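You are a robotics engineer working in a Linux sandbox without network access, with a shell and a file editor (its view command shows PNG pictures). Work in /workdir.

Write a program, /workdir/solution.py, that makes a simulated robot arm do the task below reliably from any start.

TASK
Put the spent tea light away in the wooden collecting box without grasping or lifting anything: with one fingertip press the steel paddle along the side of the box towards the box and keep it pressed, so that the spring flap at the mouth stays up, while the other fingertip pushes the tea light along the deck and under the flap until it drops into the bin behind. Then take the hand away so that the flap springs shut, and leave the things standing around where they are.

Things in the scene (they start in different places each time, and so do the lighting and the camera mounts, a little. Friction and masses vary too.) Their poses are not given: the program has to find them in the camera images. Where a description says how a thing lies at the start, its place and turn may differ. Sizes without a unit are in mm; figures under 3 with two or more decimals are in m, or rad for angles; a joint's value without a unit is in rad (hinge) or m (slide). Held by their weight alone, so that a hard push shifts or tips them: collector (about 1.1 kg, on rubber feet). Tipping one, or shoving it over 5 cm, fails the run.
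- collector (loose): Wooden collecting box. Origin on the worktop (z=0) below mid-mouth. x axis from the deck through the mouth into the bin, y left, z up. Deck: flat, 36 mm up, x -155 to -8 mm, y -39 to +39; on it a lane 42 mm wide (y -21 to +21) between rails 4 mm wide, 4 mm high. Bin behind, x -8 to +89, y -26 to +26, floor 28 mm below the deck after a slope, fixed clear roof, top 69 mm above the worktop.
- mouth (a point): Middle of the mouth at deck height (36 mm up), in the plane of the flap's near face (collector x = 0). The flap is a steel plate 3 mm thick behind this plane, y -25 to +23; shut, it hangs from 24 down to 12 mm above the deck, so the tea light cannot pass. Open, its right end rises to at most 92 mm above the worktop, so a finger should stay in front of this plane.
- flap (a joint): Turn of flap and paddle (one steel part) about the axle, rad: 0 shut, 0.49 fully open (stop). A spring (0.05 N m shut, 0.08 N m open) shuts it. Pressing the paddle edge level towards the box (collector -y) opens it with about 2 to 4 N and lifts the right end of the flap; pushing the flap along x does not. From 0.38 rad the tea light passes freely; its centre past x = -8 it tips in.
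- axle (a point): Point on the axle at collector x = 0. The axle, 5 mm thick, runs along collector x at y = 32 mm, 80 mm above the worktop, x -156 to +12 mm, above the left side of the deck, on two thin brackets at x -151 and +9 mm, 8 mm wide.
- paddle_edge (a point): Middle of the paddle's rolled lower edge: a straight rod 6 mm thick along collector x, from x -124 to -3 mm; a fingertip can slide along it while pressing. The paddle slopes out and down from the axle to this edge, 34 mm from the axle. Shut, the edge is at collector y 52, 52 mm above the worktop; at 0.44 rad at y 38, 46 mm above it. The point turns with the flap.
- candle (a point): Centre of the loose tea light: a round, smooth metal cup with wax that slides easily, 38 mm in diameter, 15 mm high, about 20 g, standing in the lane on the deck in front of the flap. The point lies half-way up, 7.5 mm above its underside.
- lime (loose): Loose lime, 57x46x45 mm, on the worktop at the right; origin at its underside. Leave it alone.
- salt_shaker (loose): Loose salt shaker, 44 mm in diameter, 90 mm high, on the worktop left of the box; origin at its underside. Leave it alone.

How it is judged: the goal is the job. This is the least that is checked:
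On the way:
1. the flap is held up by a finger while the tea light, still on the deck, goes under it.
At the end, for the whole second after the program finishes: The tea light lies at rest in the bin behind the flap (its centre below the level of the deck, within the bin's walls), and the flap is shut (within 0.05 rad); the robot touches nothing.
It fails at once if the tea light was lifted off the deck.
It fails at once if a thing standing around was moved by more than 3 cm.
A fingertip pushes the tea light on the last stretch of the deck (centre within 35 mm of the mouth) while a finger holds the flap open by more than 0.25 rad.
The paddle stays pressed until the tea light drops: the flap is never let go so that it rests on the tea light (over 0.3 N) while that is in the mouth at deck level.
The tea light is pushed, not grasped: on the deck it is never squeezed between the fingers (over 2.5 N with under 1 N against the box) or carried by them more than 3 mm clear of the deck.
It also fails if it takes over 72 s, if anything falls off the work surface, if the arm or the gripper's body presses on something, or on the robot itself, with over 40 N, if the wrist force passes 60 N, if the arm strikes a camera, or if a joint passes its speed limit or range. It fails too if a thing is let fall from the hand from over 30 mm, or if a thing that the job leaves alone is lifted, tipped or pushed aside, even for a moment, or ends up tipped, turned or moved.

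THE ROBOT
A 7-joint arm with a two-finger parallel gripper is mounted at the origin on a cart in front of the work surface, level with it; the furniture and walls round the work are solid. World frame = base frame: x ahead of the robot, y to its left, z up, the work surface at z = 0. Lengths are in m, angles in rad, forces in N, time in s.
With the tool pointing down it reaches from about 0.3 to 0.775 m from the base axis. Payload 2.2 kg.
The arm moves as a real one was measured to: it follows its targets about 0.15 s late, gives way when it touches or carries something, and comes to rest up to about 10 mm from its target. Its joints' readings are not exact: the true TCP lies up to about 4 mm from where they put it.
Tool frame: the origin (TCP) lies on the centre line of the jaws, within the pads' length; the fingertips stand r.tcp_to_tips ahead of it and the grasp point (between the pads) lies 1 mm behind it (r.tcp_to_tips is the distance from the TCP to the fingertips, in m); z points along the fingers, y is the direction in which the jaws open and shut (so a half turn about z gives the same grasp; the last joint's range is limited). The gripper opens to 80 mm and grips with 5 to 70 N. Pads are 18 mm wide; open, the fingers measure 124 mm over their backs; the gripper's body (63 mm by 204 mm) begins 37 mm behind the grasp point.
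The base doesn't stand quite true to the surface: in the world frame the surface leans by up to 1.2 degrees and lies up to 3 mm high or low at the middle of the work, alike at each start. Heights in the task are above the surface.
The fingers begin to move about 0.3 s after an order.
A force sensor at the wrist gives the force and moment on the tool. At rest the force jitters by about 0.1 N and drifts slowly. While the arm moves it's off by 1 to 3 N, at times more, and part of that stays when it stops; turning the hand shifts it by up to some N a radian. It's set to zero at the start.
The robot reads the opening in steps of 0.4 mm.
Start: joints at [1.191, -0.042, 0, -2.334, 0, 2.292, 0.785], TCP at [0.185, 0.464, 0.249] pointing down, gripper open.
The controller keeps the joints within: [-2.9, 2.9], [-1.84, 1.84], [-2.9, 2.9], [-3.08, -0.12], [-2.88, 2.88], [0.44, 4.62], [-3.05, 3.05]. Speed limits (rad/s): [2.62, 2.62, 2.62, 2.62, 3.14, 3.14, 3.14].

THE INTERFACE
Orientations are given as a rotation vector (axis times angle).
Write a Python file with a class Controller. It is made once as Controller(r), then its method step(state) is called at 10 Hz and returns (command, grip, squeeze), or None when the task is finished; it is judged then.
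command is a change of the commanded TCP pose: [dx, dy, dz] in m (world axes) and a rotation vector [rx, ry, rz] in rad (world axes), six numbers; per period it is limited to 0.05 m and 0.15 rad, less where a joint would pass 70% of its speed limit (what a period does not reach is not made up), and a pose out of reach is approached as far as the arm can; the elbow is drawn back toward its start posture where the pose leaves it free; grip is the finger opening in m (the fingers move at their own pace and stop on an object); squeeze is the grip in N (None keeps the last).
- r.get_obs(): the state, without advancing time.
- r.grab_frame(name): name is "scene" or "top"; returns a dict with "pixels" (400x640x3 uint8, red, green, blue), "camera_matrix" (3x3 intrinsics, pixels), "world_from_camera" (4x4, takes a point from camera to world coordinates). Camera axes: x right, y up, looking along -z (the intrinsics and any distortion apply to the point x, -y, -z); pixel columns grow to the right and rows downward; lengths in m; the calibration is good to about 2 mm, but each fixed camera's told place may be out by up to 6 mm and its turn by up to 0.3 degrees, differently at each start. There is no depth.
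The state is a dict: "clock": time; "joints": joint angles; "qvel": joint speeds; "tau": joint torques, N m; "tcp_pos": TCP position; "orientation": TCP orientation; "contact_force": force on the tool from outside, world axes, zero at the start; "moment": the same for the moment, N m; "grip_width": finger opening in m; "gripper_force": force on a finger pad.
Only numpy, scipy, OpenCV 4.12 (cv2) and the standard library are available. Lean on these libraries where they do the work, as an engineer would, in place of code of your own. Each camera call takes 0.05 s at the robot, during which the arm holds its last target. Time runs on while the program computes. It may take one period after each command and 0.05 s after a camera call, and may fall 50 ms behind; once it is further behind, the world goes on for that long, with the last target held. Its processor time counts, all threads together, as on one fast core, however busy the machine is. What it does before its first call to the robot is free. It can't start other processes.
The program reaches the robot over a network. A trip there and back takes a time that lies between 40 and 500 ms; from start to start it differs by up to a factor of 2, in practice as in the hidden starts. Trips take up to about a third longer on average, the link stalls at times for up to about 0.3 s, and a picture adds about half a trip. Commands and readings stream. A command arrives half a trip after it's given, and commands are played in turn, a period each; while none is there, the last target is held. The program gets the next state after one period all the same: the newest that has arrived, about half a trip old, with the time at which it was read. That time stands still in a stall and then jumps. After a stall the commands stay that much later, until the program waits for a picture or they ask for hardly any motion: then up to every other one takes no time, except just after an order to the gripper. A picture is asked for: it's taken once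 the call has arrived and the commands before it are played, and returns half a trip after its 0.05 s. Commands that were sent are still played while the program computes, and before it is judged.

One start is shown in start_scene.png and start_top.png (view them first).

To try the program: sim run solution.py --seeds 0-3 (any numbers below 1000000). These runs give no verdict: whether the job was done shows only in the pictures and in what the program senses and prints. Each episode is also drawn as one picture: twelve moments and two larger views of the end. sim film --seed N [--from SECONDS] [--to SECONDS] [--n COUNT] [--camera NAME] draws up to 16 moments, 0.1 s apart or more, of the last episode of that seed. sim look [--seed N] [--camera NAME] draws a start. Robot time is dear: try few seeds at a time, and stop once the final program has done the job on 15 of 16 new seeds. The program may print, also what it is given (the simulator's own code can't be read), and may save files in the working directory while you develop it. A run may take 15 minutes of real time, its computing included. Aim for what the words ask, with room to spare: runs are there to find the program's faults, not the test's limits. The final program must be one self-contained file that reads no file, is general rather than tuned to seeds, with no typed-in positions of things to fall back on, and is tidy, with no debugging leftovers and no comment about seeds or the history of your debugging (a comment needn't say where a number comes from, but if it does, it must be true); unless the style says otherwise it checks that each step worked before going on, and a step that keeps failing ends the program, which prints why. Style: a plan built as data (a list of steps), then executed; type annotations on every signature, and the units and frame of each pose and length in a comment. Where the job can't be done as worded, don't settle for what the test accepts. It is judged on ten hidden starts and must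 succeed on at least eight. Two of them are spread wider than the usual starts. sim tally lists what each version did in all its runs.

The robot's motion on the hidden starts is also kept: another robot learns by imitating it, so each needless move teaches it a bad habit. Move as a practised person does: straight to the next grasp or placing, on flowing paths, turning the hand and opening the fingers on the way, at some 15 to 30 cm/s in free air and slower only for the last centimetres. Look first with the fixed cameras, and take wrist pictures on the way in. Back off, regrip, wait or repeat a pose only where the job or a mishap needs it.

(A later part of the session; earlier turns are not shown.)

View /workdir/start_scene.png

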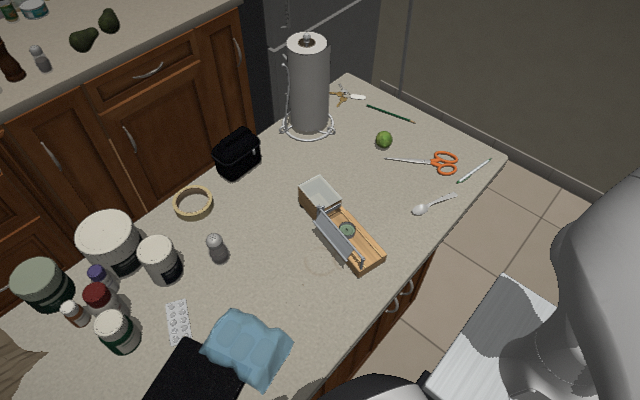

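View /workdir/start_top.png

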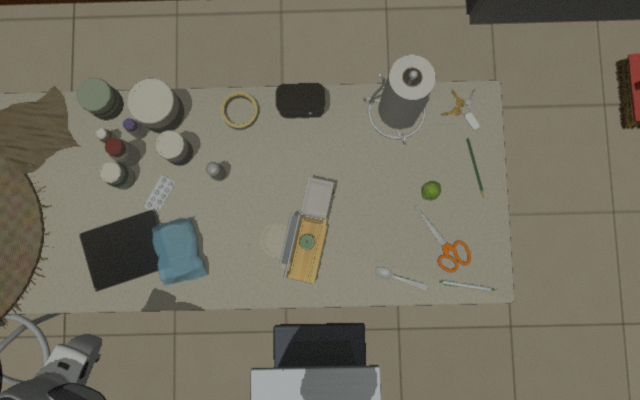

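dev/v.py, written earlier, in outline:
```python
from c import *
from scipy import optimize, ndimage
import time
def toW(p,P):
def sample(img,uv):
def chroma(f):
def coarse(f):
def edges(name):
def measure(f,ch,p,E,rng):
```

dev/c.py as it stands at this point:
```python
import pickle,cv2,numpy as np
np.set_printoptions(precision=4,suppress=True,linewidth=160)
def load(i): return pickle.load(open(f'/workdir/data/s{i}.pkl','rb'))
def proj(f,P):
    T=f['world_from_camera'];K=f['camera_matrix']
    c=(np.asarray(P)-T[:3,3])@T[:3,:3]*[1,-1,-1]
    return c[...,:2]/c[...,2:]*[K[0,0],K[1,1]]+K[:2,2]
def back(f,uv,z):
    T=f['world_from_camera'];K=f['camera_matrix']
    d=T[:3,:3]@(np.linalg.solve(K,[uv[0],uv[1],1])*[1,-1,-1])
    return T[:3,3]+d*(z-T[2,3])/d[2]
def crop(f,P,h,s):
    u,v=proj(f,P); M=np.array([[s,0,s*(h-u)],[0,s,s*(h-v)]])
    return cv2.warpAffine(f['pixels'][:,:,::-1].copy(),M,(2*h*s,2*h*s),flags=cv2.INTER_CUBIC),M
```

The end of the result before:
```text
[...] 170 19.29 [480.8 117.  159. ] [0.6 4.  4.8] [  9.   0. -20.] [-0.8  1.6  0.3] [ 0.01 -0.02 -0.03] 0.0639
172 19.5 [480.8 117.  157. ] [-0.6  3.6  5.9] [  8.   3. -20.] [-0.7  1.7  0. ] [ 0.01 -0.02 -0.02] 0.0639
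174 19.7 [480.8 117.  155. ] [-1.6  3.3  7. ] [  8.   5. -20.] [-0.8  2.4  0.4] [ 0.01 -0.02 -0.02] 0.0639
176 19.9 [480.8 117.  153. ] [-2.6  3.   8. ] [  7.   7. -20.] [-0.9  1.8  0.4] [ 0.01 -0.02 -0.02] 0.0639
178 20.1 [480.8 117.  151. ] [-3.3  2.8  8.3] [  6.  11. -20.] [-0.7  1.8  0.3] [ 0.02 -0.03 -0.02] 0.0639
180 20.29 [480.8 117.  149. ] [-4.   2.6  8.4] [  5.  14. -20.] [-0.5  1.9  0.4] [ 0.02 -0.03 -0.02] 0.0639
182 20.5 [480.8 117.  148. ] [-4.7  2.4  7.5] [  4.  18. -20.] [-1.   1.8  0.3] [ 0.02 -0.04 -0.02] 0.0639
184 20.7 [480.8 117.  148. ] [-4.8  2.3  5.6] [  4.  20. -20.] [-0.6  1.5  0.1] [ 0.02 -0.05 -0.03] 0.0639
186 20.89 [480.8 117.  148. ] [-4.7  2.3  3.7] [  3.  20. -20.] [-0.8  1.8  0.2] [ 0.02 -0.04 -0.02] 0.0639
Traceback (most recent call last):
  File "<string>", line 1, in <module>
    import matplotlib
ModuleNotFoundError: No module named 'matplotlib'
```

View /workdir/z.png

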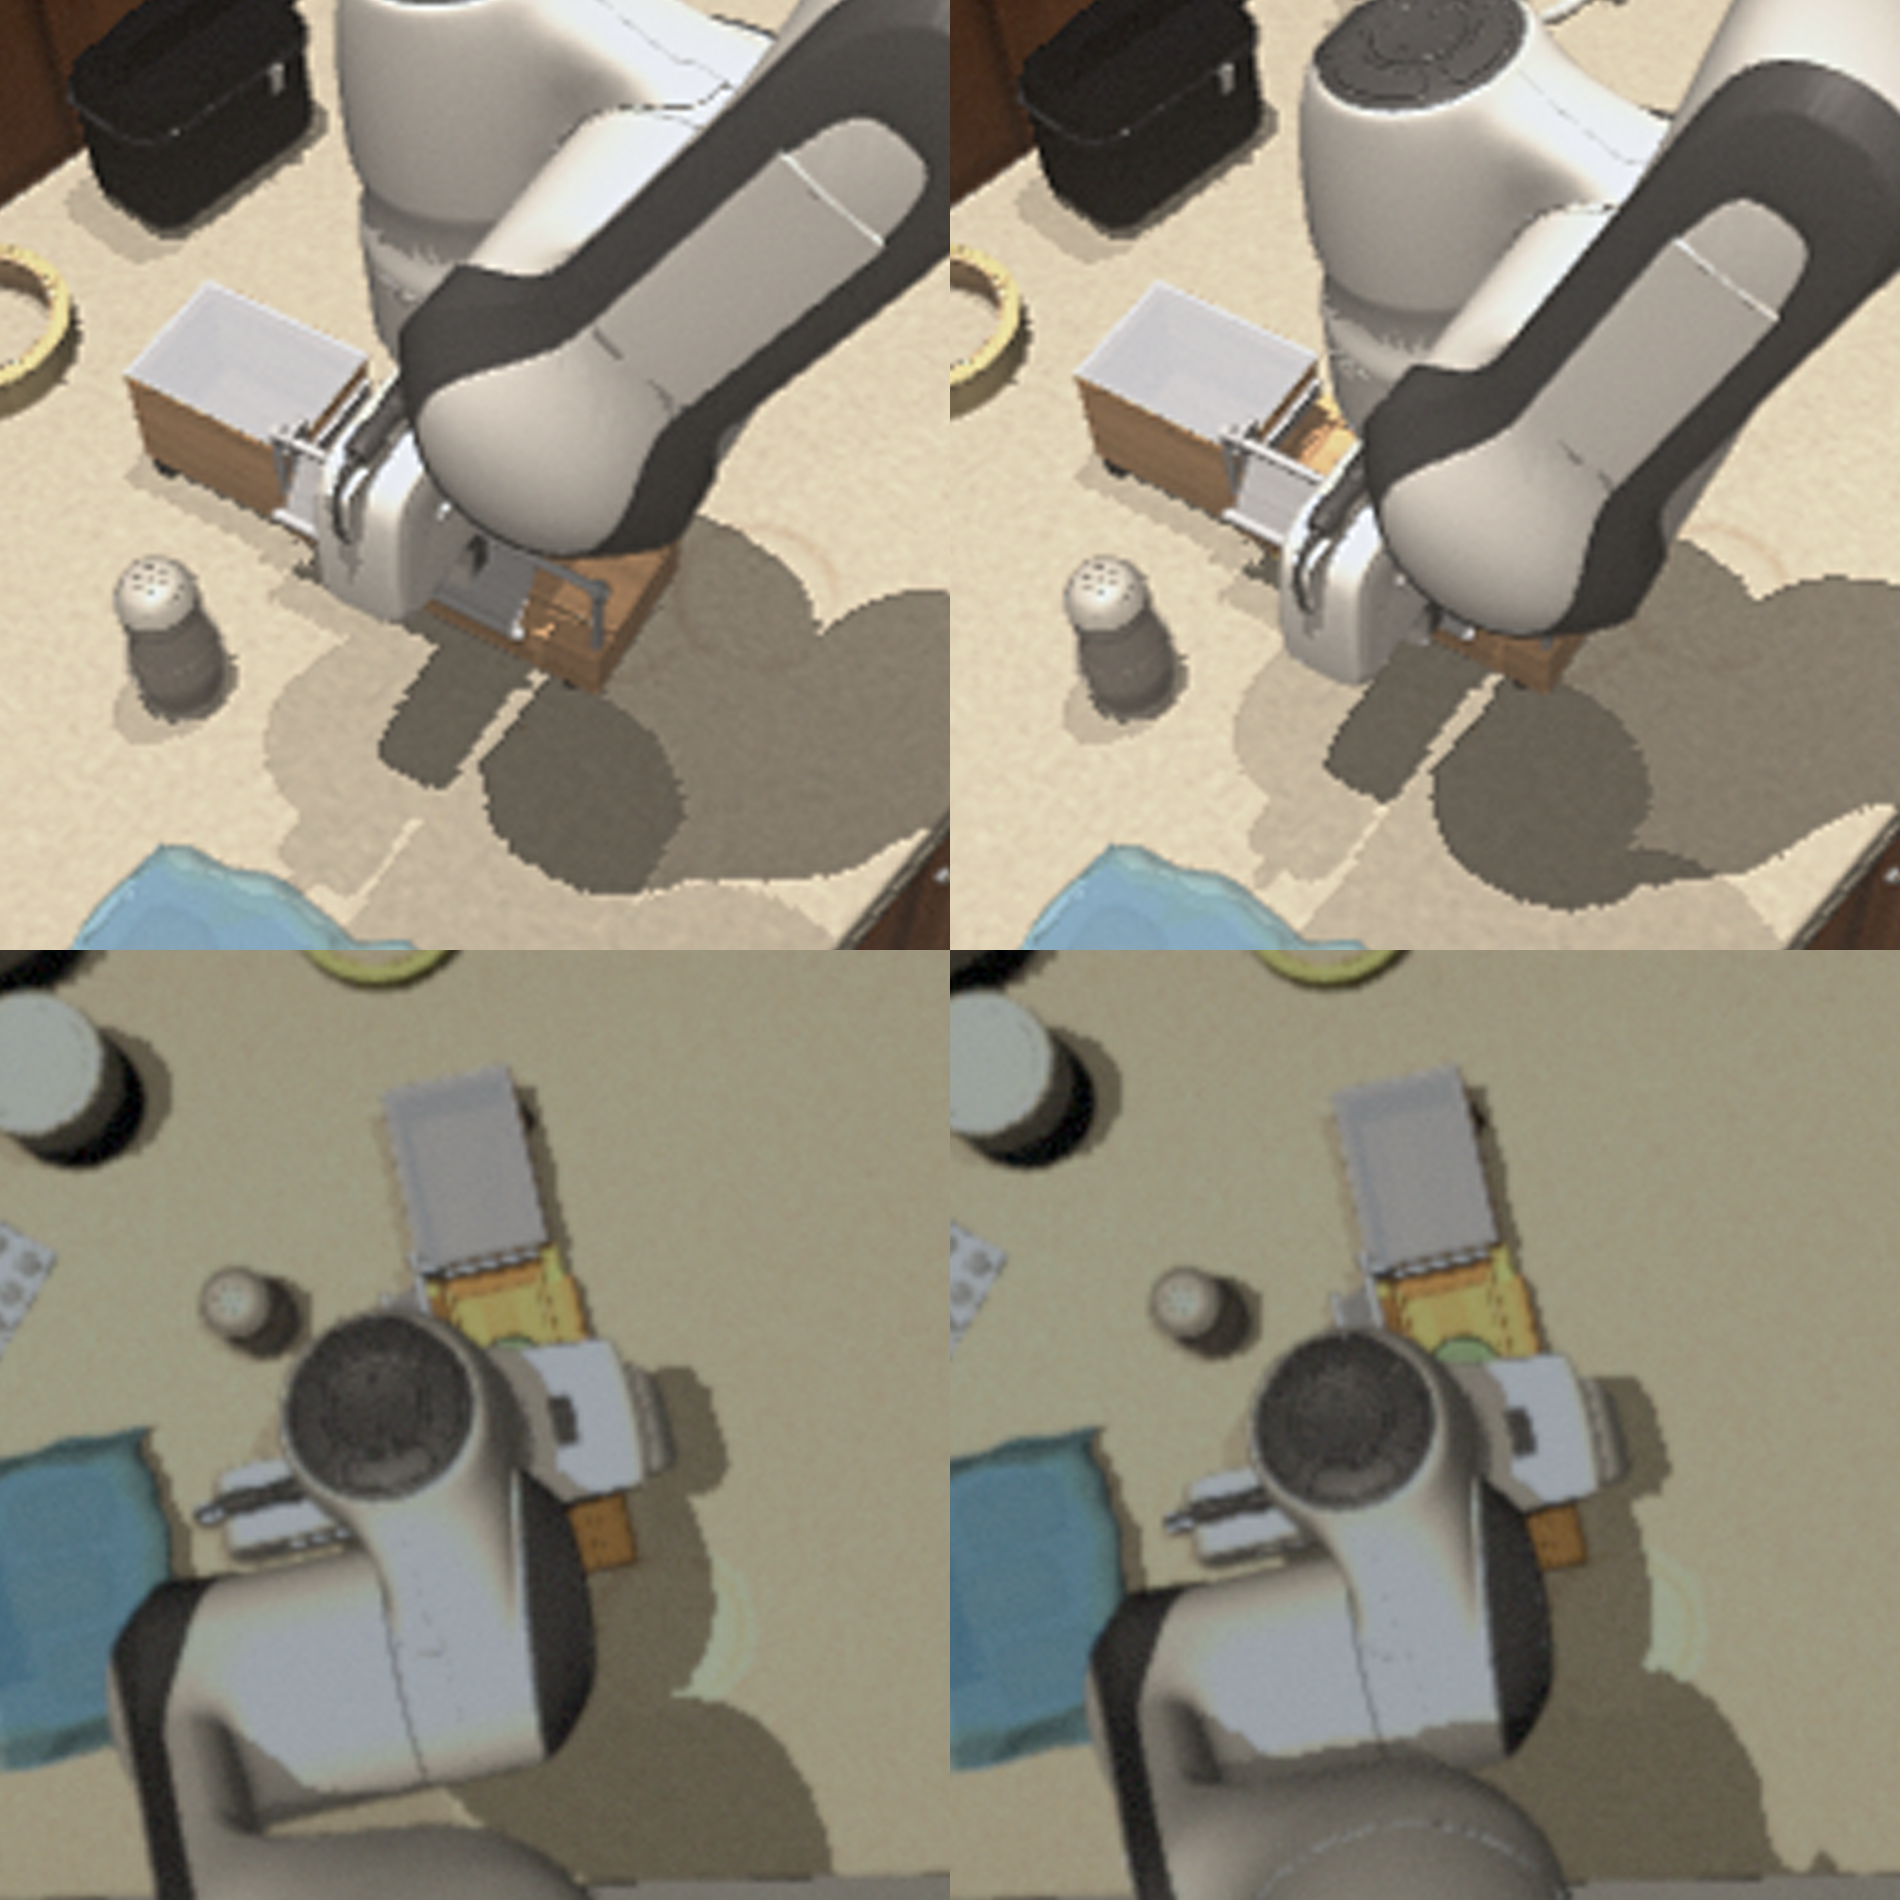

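```bash
cd /workdir/dev; cat > cap.py <<'E'
from v import *
from scipy.spatial.transform import Rotation as Ro
def wrist(st):
    R=Ro.from_rotvec(st['orientation'])*Ro.from_euler('z',-(st['joints'][6]-np.pi/4))
    return st['tcp_pos'],R
A=np.linspace(0,2*np.pi,48,endpoint=False)
def ring(st,g,off=0):
    p,R=wrist(st)
    P=np.c_[g[3]*np.cos(A),g[3]*np.sin(A),0*A]
    return p+off+R.apply(Ro.from_euler('y',g[4]).apply(P)+g[:3])
def meas(f,uv,rng):
    L=np.log(f['pixels'].astype(np.float32).mean(2)+8); L=f['pixels'].astype(np.float32).mean(2)
    tg=np.roll(uv,-1,0)-np.roll(uv,1,0); n=np.c_[tg[:,1],-tg[:,0]]; n/=np.linalg.norm(n,axis=1)[:,None]
    n*=np.sign(((uv-uv.mean(0))*n).sum(1))[:,None]
    t=np.arange(-rng,rng+.01,.25)
    g=ndimage.gaussian_filter1d(sample(L,uv[:,None]+t[None,:,None]*n[:,None]),2,axis=1,order=1,mode='nearest')
    return uv+n*t[g.argmax(1)][:,None],n,g.max(1)
if __name__=='__main__':
    D=pickle.load(open('../data/t1_598.pkl','rb'))
    g=np.array([0,0,-.29,.034,0.])
    for rng in (10,7,4,2,2):
        M=[(d,n,meas(d[n],proj(d[n],ring(d['st'],g)),rng)) for d in D['pics'][1:] for n in('scene','top')]
        res=lambda g:np.concatenate([((proj(d[n],ring(d['st'],g))-m[0])*m[1]).sum(1) for d,n,m in M])
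        g=optimize.least_squares(res,g,loss='cauchy',f_scale=rng/4,x_scale=[1,1,1,1,30]).x; print(g,np.median(abs(res(g))))
    L=[]
    for d,n,m in M:
        P=ring(d['st'],g); im,T=crop(d[n],P.mean(0),38,10)
        for u in proj(d[n],P)@T[:,:2].T+T[:,2]: cv2.circle(im,tuple(u.astype(int)),2,(0,0,255),-1)
        for u in m[0]@T[:,:2].T+T[:,2]: cv2.circle(im,tuple(u.astype(int)),2,(0,255,0),-1)
        L.append(im)
    cv2.imwrite('../z.png',np.vstack([np.hstack(L[:2]),np.hstack(L[2:])]))
E
python3 cap.py
```

View /workdir/z.png

```text
[ 0.      0.0002 -0.2849  0.0339 -0.1847] 0.7886658380602009
[ 0.0004  0.0001 -0.2848  0.0341 -0.1892] 0.739905762373285
[ 0.0007  0.     -0.2849  0.0339 -0.1808] 0.742410372053564
[ 0.0011 -0.0005 -0.2852  0.0337 -0.1763] 0.5877915139598536
[-0.0006  0.0005 -0.285   0.0336 -0.1089] 0.36365138064317526
```

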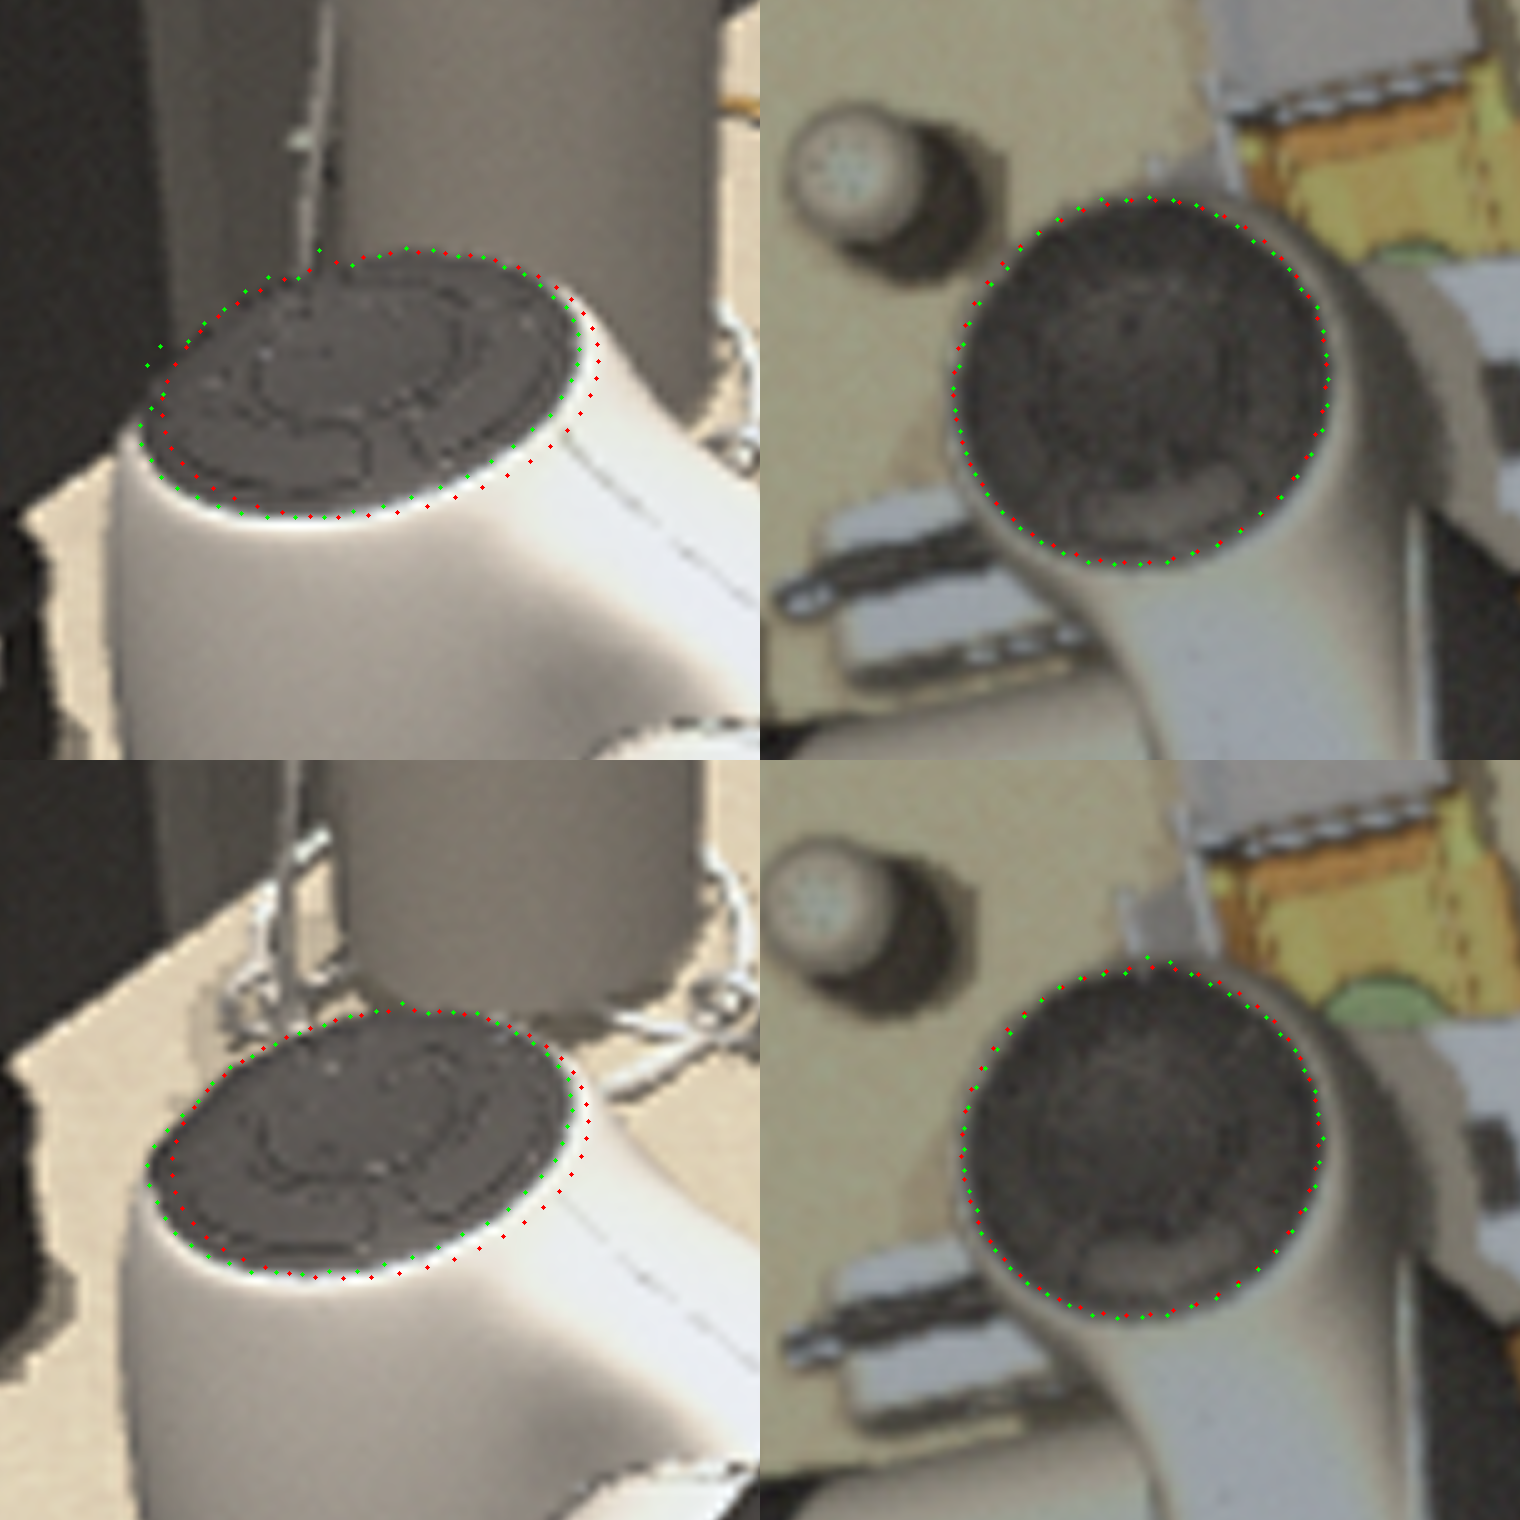

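```bash
cd /workdir; cat > solution.py <<'E'
"""Push a tea light under the spring flap of a collecting box, holding its paddle pressed.

The hand points down and straddles the flap's axle.  Closing the jaws presses the paddle
with the left finger and brings the right finger in behind the tea light; one slide along
the box then pushes the tea light into the bin.

Units are m, rad, N and s; image coordinates are in pixels.  Frames:
  world  the robot's base frame, as the joint readings give it;
  box    origin on the worktop below mid-mouth, x into the bin, y left, z up;
  wrist  the tool frame with the turn of the last joint taken out.
"""
from __future__ import annotations

from dataclasses import dataclass
from typing import Any, Callable, Iterator

import cv2
import numpy as np
from scipy import ndimage, optimize
from scipy.spatial.transform import Rotation

Array = np.ndarray
State = dict[str, Any]
Motion = Iterator[None]  # yields once per control period

PERIOD = 0.1  # s

# Box model: straight edges as pairs of end points, m, box frame, flap shut.
COMMON_EDGES = [
    ((-0.155, -0.039, 0.036), (-0.155, 0.022, 0.036)),  # deck, near end
    ((-0.155, -0.039, 0.036), (-0.012, -0.039, 0.036)),  # deck, right side
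    ((0.018, 0.032, 0.069), (0.095, 0.032, 0.069)),  # roof, left side
    ((0.004, -0.032, 0.069), (0.095, -0.032, 0.069)),  # roof, right side
    ((0.095, -0.032, 0.069), (0.095, 0.032, 0.069)),  # roof, far end
    ((-0.124, 0.035, 0.076), (-0.124, 0.050, 0.055)),  # paddle, near end
]
BOX_EDGES = {
    "top": COMMON_EDGES + [
        ((-0.124, 0.055, 0.052), (-0.003, 0.055, 0.052)),  # paddle edge
        ((-0.150, 0.0295, 0.080), (-0.003, 0.0295, 0.080)),  # axle
    ],
    "scene": COMMON_EDGES + [
        ((-0.124, 0.0544, 0.0502), (-0.003, 0.0544, 0.0502)),  # paddle edge
        ((-0.150, 0.030, 0.0815), (-0.003, 0.030, 0.0815)),  # axle
        ((0.004, -0.032, 0.069), (0.004, 0.020, 0.069)),  # roof, near end
        ((0.095, 0.032, 0.010), (0.095, 0.032, 0.066)),  # bin, far left corner
    ],
}
CANDLE_RADIUS = 0.019  # m
WAX_HEIGHT = 0.048  # m, box z

# The dark round cap on the robot's wrist is the marker that ties the cameras to the hand.
CAP_CENTRE = np.array([0.0, 0.0, -0.285])  # m, wrist frame
CAP_RADIUS = 0.0336  # m
CAP_TILT = -0.12  # rad, about wrist y

# Working posture.  Positions are those of the point midway between the fingertips.
ROLL = 0.07  # rad about box x: lifts the left end of the gripper's body over the salt shaker
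WORK_Y = 0.0245  # m, box y
WORK_Z = 0.044  # m, box z
HOVER_Z = 0.072  # m, box z
END_X = -0.028  # m, box x: the tea light's centre is then 8 mm past its tipping point
PRESS_Y = 0.0405  # m, box y of the left pad with the flap open by about 0.45 rad
HALF_PAD = 0.009  # m
RUN_UP = 0.008  # m, gap left between the right finger and the tea light on the way down
STRADDLE = 0.072  # m, opening that clears both the shut paddle and the right rail


class StepFailed(Exception):
    """A step did not have its intended result."""


# ---------------------------------------------------------------------------- vision

@dataclass(frozen=True)
class BoxPose:
    """The box frame in the world frame."""

    origin: Array  # m, world
    yaw: float  # rad, about world z

    @property
    def rotation(self) -> Rotation:
        return Rotation.from_rotvec([0.0, 0.0, self.yaw])

    def to_world(self, points: Any) -> Array:
        return np.asarray(points) @ self.rotation.as_matrix().T + self.origin

    def to_box(self, points: Array) -> Array:
        return (points - self.origin) @ self.rotation.as_matrix()


class View:
    """One picture with its calibration."""

    def __init__(self, frame: dict[str, Array]) -> None:
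        self.intrinsics = frame["camera_matrix"]  # pixels
        self.pose = frame["world_from_camera"]  # m
        pixels = frame["pixels"].astype(np.float32)
        red, green, blue = cv2.split(np.log(pixels + 8.0))
        self.grey = pixels.mean(axis=2)
        self.woodness = red - blue  # log colour ratios hardly change in shadow
        self.greenness = green - red
        self.colour = cv2.merge([self.woodness, self.greenness, 0.4 * (red + green + blue) / 3])

    def project(self, points: Array, error: Array | None = None) -> Array:
        """Pixels of world points (m); error is the camera's shift (m) and turn (rad), world."""
        place, turn = self.pose[:3, 3], self.pose[:3, :3]
        if error is not None:
            place, turn = place + error[:3], cv2.Rodrigues(error[3:])[0] @ turn
        rays = (points - place) @ turn * [1.0, -1.0, -1.0]
        return (rays / rays[..., 2:]) @ self.intrinsics[:2].T


@dataclass(frozen=True)
class EdgeMatches:
    """Model points paired with the image edges found beside them."""

    view: View
    points: Array  # m, in the model's frame
    pixels: Array
    normals: Array  # unit vectors across the edges, image axes

    def misfit(self, world_points: Array, error: Array | None = None) -> Array:
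        """Distance (pixels) of each projected point from its edge."""
        return ((self.view.project(world_points, error) - self.pixels) * self.normals).sum(axis=1)


def sample(image: Array, pixels: Array) -> Array:
    """Interpolate an image on a 2-D array of pixel positions."""
    return cv2.remap(image, pixels.astype(np.float32), None, cv2.INTER_LINEAR,
                     borderMode=cv2.BORDER_REPLICATE)


def strongest_offsets(strength: Array, offsets: Array) -> Array:
    """Offset (pixels) of the peak in each row of edge strengths, favouring near ones."""
    best = np.argmax(strength * np.exp(-0.5 * (offsets / offsets[-1]) ** 2), axis=1)
    near = np.abs(np.arange(len(offsets)) - best[:, None]) <= 2
    weights = near * (strength ** 2 + 1e-12)
    return weights @ offsets / weights.sum(axis=1)


def search_box(top: View) -> BoxPose:
    """Rough box pose: match a wood-and-steel template over the arm's whole reach."""
    cell, centre_x = 0.004, -0.03  # m; the template's centre in box x
    xs, ys = np.meshgrid(np.arange(0.2, 0.9, cell), np.arange(-0.5, 0.5, cell), indexing="ij")
    plan = sample(cv2.GaussianBlur(top.woodness, (0, 0), 0.8),
                  top.project(np.dstack([xs, ys, np.full_like(xs, 0.04)])))
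    plan = np.clip((plan - np.median(plan)) / 0.3, -0.4, 1.0)
    u, v = np.mgrid[-40:41, -40:41] * cell
    candidates = []
    for yaw in np.radians(np.arange(-90, 91, 5)):
        x, y = u * np.cos(yaw) + v * np.sin(yaw) + centre_x, v * np.cos(yaw) - u * np.sin(yaw)
        deck = (x > -0.155) & (x < 0.0) & (y > -0.039) & (y < 0.030)
        paddle = (x > -0.124) & (x < -0.003) & (y > 0.030) & (y < 0.055)
        roof = (x > 0.004) & (x < 0.095) & (np.abs(y) < 0.032)
        window = (x > -0.175) & (x < 0.11) & (y > -0.06) & (y < 0.075)
        template = deck - 0.6 * (paddle | roof)
        template = window * (template - template[window].mean()) / window.sum()
        _, score, _, (col, row) = cv2.minMaxLoc(cv2.filter2D(plan, -1, template))
        centred = BoxPose(np.array([xs[row, col], ys[row, col], 0.0]), yaw)
        candidates.append((score, BoxPose(centred.to_world([-centre_x, 0.0, 0.0]), yaw)))
    return max(candidates, key=lambda candidate: candidate[0])[1]


def match_box_edges(view: View, camera: str, box: BoxPose, reach: float) -> EdgeMatches:
    """Find each 3 cm piece of the box's edges within reach (pixels) of where box puts it."""
    pieces = []
    for start, end in np.array(BOX_EDGES[camera]):
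        count = max(1, round(np.linalg.norm(end - start) / 0.03))
        pieces += [start + np.outer((i + np.linspace(0.1, 0.9, 12)) / count, end - start)
                   for i in range(count)]
    pixels = view.project(box.to_world(pieces))
    normals = (pixels[:, -1] - pixels[:, 0])[:, ::-1] * [-1.0, 1.0]
    normals /= np.linalg.norm(normals, axis=1, keepdims=True)
    offsets = np.arange(-reach, reach + 0.01, 0.25)
    profiles = np.array([sample(view.colour, line[:, None] + np.outer(offsets, normal)).mean(axis=0)
                         for line, normal in zip(pixels, normals)])
    slopes = ndimage.gaussian_filter1d(profiles, 2, axis=1, order=1, mode="nearest")
    found = strongest_offsets(np.linalg.norm(slopes, axis=2), offsets)
    return EdgeMatches(view, np.mean(pieces, axis=1),
                       pixels.mean(axis=1) + found[:, None] * normals, normals)


def fit_box(view: View, camera: str, box: BoxPose) -> tuple[BoxPose, EdgeMatches]:
    """Refine the box pose on the worktop as this one camera sees it."""
    def pose(p: Array) -> BoxPose:
        return BoxPose(np.array([p[0], p[1], 0.0]), p[2])

    for reach in (8.0, 5.0, 2.5, 2.5):  # pixels
        edges = match_box_edges(view, camera, box, reach)
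        fit = optimize.least_squares(lambda p: edges.misfit(pose(p).to_world(edges.points)),
                                     [*box.origin[:2], box.yaw], loss="cauchy",
                                     f_scale=reach / 5, x_scale=[1, 1, 10])
        box = pose(fit.x)
    if np.mean(np.abs(fit.fun) < 1.0) < 0.7:
        raise StepFailed(f"the box was not recognised in the {camera} picture")
    return box, edges


def find_candle(top: View, box: BoxPose) -> float | None:
    """Box x (m) of the green wax in the lane, or None if there is none to be seen."""
    cell = 0.001  # m
    xs, ys = np.meshgrid(np.arange(-0.150, 0.0, cell), np.arange(-0.020, 0.0205, cell),
                         indexing="ij")
    lane = sample(top.greenness,
                  top.project(box.to_world(np.dstack([xs, ys, np.full_like(xs, WAX_HEIGHT)]))))
    wax = np.clip((lane - np.median(lane)) / 0.2, 0.0, 1.0)
    u, v = np.mgrid[-20:21, -20:21] * cell
    disc = np.hypot(u, v) < CANDLE_RADIUS
    cover = cv2.filter2D(wax, -1, disc / disc.sum(), borderType=cv2.BORDER_CONSTANT)[:, 20]
    return float(xs[cover.argmax(), 0]) if cover.max() > 0.6 else None


def cap_rim(state: State) -> Array:
    """Points round the wrist cap (m, world) according to the joint readings."""
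    angles = np.linspace(0.0, 2 * np.pi, 48, endpoint=False)
    rim = CAP_RADIUS * np.column_stack([np.cos(angles), np.sin(angles), np.zeros_like(angles)])
    wrist = (Rotation.from_rotvec(state["orientation"])
             * Rotation.from_euler("z", np.pi / 4 - state["joints"][6]))
    return state["tcp_pos"] + wrist.apply(Rotation.from_euler("y", CAP_TILT).apply(rim) + CAP_CENTRE)


def match_cap(view: View, state: State) -> EdgeMatches:
    """Find the wrist cap's dark-to-light rim near where the joint readings put it."""
    points = cap_rim(state)
    pixels = view.project(points)
    normals = (np.roll(pixels, -1, axis=0) - np.roll(pixels, 1, axis=0))[:, ::-1] * [1.0, -1.0]
    normals *= np.sign(((pixels - pixels.mean(axis=0)) * normals).sum(axis=1, keepdims=True))
    normals /= np.linalg.norm(normals, axis=1, keepdims=True)

    def brightening(rims: Array) -> Array:
        """Step in grey level outwards across each of several trial rims."""
        return sample(view.grey, rims + 0.75 * normals) - sample(view.grey, rims - 0.75 * normals)

    shifts = np.mgrid[-12:12.1:0.5, -12:12.1:0.5].reshape(2, -1).T  # pixels
    scores = np.tanh(brightening(pixels + shifts[:, None]) / 40.0).mean(axis=1)
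    pixels = pixels + shifts[scores.argmax()]
    offsets = np.arange(-2.0, 2.01, 0.25)
    steps = np.maximum(brightening(pixels + offsets[:, None, None] * normals).T, 0.0)
    pixels = pixels + strongest_offsets(steps, offsets)[:, None] * normals
    clear = steps.max(axis=1) > 15.0  # grey levels
    if clear.mean() < 0.4:
        raise StepFailed("the wrist cap was not recognised")
    return EdgeMatches(view, points[clear], pixels[clear], normals[clear])


def locate_box(guess: BoxPose, box_edges: dict[str, EdgeMatches],
               cap_edges: dict[str, EdgeMatches]) -> BoxPose:
    """Box pose from both cameras, solved together with their errors and that of the hand.

    The hand's error is taken off the result, so that it can be aimed at by the joint readings.
    """
    # Spreads (m, rad) of box x, y, z, yaw; hand x, y, z; each camera's shift and turn.
    spread = np.array([0.05, 0.05, 0.003, 0.2] + [0.002] * 3 + ([0.003] * 3 + [0.0025] * 3) * 2)

    def residuals(scaled: Array) -> Array:
        p = scaled * spread
        box = BoxPose(guess.origin + p[:3], guess.yaw + p[3])
        misfits = []
        for (camera, edges), error in zip(box_edges.items(), p[7:].reshape(2, 6)):
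            misfits.append(edges.misfit(box.to_world(edges.points), error))
            if camera in cap_edges:
                misfits.append(cap_edges[camera].misfit(cap_edges[camera].points + p[4:7], error))
        return np.concatenate([0.5 * np.arcsinh(2.0 * np.concatenate(misfits)), scaled])

    p = optimize.least_squares(residuals, np.zeros(len(spread)), method="lm", ftol=1e-4).x * spread
    return BoxPose(guess.origin + p[:3] - p[4:7], guess.yaw + p[3])
E
cat > dev/ctl.txt <<'E'

import pickle,time
def prof(L,v,T=0.5):
    n=max(2,int(np.ceil((L/v+T)/PERIOD))); t=(np.arange(n)+.5)/n*(L/v+T)
    s=np.sin(np.pi/2*np.clip(np.minimum(t,t[-1]+t[0]-t)/T,0,1))**2
    return np.cumsum(s)/s.sum()
class Controller:
    def __init__(s,r): s.r=r; s.g=s.run(); s.log=[]; s.pics=[]; s.w=.08; s.off=np.zeros(3); s.ph=''; s.info={}
    def step(s,st):
        s.st=st
        try: next(s.g)
        except (StopIteration,StepFailed) as e:
            print(repr(e)); n='/workdir/data/r%d.pkl'%(s.pics[0]['top']['world_from_camera'][0,3]*1e6); print(n)
            pickle.dump(dict(log=s.log,pics=s.pics,info=s.info),open(n,'wb')); return None
        p=s.des+s.off
        c=np.r_[p-s.p,(s.Rd*s.R.inv()).as_rotvec()]; s.p,s.R=p,s.Rd
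        s.log.append(dict(st=st,p=p,R=s.R.as_rotvec(),w=s.w,ph=s.ph,des=s.des.copy(),box=np.r_[s.box.origin,s.box.yaw]))
        return c,s.w,20.
    def pic(s):
        d={}
        for n in('top','scene'): d[n]=s.r.grab_frame(n); d[n+'_st']=s.r.get_obs()
        s.pics.append(d); s.st=d['scene_st']; return d
    def tcp(s,tip): return s.box.to_world(tip)-s.Rw.apply([0,0,s.r.tcp_to_tips])
    def tip(s): return s.box.to_box(s.st['tcp_pos']+Rotation.from_rotvec(s.st['orientation']).apply([0,0,s.r.tcp_to_tips]))
    def servo(s,tip,mask,k=0.12):
        s.des=s.tcp(tip); s.off=s.off+k*s.box.rotation.apply((np.array(tip)-s.tip())*mask)
    def line(s,a,b,v,mask,T=.4):
        a=np.array(a);b=np.array(b)
        for u in prof(np.linalg.norm(b-a),v,T): s.servo(a+(b-a)*u,mask); yield
    def hold(s,a,n,mask):
        for i in range(n): s.servo(a,mask); yield
    def run(s):
        s.p=s.des=s.st['tcp_pos'].copy(); s.R=s.Rd=R0=Rotation.from_rotvec(s.st['orientation'])
        d=s.pic(); V={n:View(d[n]) for n in('top','scene')}
        bt,et=fit_box(V['top'],'top',search_box(V['top'])); bs,es=fit_box(V['scene'],'scene',bt)
        E={'top':et,'scene':es}; s.box=locate_box(bt,E,{}); cx=find_candle(V['top'],bt); print('candle',cx)
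        s.Rw=s.box.rotation*Rotation.from_euler('x',np.pi+ROLL); x0=cx-CANDLE_RADIUS-HALF_PAD-RUN_UP
        P3=s.tcp([x0,WORK_Y,HOVER_Z]);P0=s.p;P2=np.r_[P3[:2],.21];P1=np.r_[(P0+(P3-P0)*.75)[:2],.23]
        u=np.linspace(0,1,200)[:,None];C=(1-u)**3*P0+3*u*(1-u)**2*P1+3*u*u*(1-u)*P2+u**3*P3
        L=np.r_[0,np.cumsum(np.linalg.norm(np.diff(C,axis=0),axis=1))]; s.w=STRADDLE; s.ph='appr'
        for a in prof(L[-1],.28,.8):
            s.des=np.array([np.interp(a*L[-1],L,c) for c in C.T]); s.Rd=Rotation.from_rotvec((s.Rw*R0.inv()).as_rotvec()*min(1,a/.8))*R0; yield
        d=s.pic(); b0=s.box
        s.box=locate_box(bt,E,{n:match_cap(View(d[n]),d[n+'_st']) for n in('top','scene')})
        print('top',bt,'\nboth',b0,'\ncap',s.box)
        s.off=(s.p-s.st['tcp_pos'])*[1,1,0]
        s.ph='down'; a=s.tip()*[1,1,0]+[0,0,HOVER_Z]; A=[x0,WORK_Y,WORK_Z]
        for u in prof(.028,.04,.4): s.des=s.tcp(a+(A-a)*u); yield
        yield from s.hold(A,3,0); yield from s.hold(A,8,1)
        if TOUCH:
            s.ph='touch'; f0=s.st['contact_force'][2]; z=WORK_Z
            while s.st['contact_force'][2]-f0<2.5 and z>.02: z-=.0008; s.servo([x0,WORK_Y,z],[1,1,0]); yield
            print('touch',s.tip()); yield from s.line([x0,WORK_Y,z],A,.03,[1,1,0]); yield from s.hold(A,3,0); yield from s.hold(A,12,1)
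        s.ph='press'; w1=2*(PRESS_Y-WORK_Y)
        for w in np.arange(STRADDLE,w1,-.002): s.w=w; s.servo(A,1); yield
        s.w=w1; yield from s.hold(A,10,1); s.pic()
        s.ph='push'; B=[END_X,WORK_Y,WORK_Z]
        yield from s.line(A,B,.035,[0,1,1]); yield from s.hold(B,4,[0,1,1]); yield from s.hold(B,8,1); s.pic()
        s.ph='open'; s.w=STRADDLE; yield from s.hold(B,9,0)
        s.ph='up'; yield from s.line(B,[END_X-.02,WORK_Y,.11],.15,0); yield from s.line([END_X-.02,WORK_Y,.11],[-.13,WORK_Y,.15],.15,0); s.pic()
TOUCH=True
E
cat > dev/show.py <<'E'
from c import *
import sys
from scipy.spatial.transform import Rotation as Ro
D=pickle.load(open(sys.argv[1],'rb')); k=int(sys.argv[2]) if len(sys.argv)>2 else 1
b=D['log'][-1]['box'];Rb=Ro.from_euler('z',b[3])
for i,l in enumerate(D['log']):
    if i<24 or i%k: continue
    st=l['st'];R=Ro.from_rotvec(st['orientation']);Rc=Ro.from_rotvec(l['R'])
    tip=Rb.inv().apply(st['tcp_pos']+R.apply([0,0,.008])-b[:3])*1e3; ct=Rb.inv().apply(l['p']+Rc.apply([0,0,.008])-b[:3])*1e3
    f=lambda v,n=1:' '.join('%6.*f'%(n,x) for x in v)
    print('%3d %5.2f %-6s'%(i,st['clock'],l['ph'][:6]),'tip',f(tip),'cmd',f(ct),'rot',f(Rb.inv().apply((R*Rc.inv()).as_rotvec())*1e3,0),'F',f(Rb.inv().apply(st['contact_force'])),'w %.1f %.1f L %.1f g %.1f'%(l['w']*1e3,st['grip_width']*1e3,tip[1]+st['grip_width']*500,st['gripper_force']))
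P=b[:3]+Rb.apply([-.03,0.02,.05])
cv2.imwrite('/workdir/z.png',np.vstack([np.hstack([crop(d[n],P,62,4)[0] for d in D['pics'][-4:] if n in d]) for n in ('scene','top')]))
E
cat solution.py dev/ctl.txt > dev/t2.py; sim run dev/t2.py --seeds 0
```

```text
seed 0: ran (23.24 s, 0.14 s of it while the program computed)
  peaks (forces smoothed over 0.04 s; joint_speed as a share of its limit): {'wrist_N': 8.14, 'joint_speed': 0.31}
  printed:
    candle -0.05499999999999991
    top BoxPose(origin=array([ 0.54788701, -0.08965658,  0.        ]), yaw=np.float64(-0.3435736927324467)) 
    both BoxPose(origin=array([ 0.54234788, -0.09038141, -0.00085704]), yaw=np.float64(-0.3444173125117733)) 
    cap BoxPose(origin=array([ 0.54592965, -0.09353268, -0.00324302]), yaw=np.float64(-0.3437915301271467))
    touch [-0.09135171  0.02430283  0.04548242]
    StopIteration()
    /workdir/data/r403467.pkl
seed 0 drawn, picture: /workdir/pics/film_14_0.png
1 run
```

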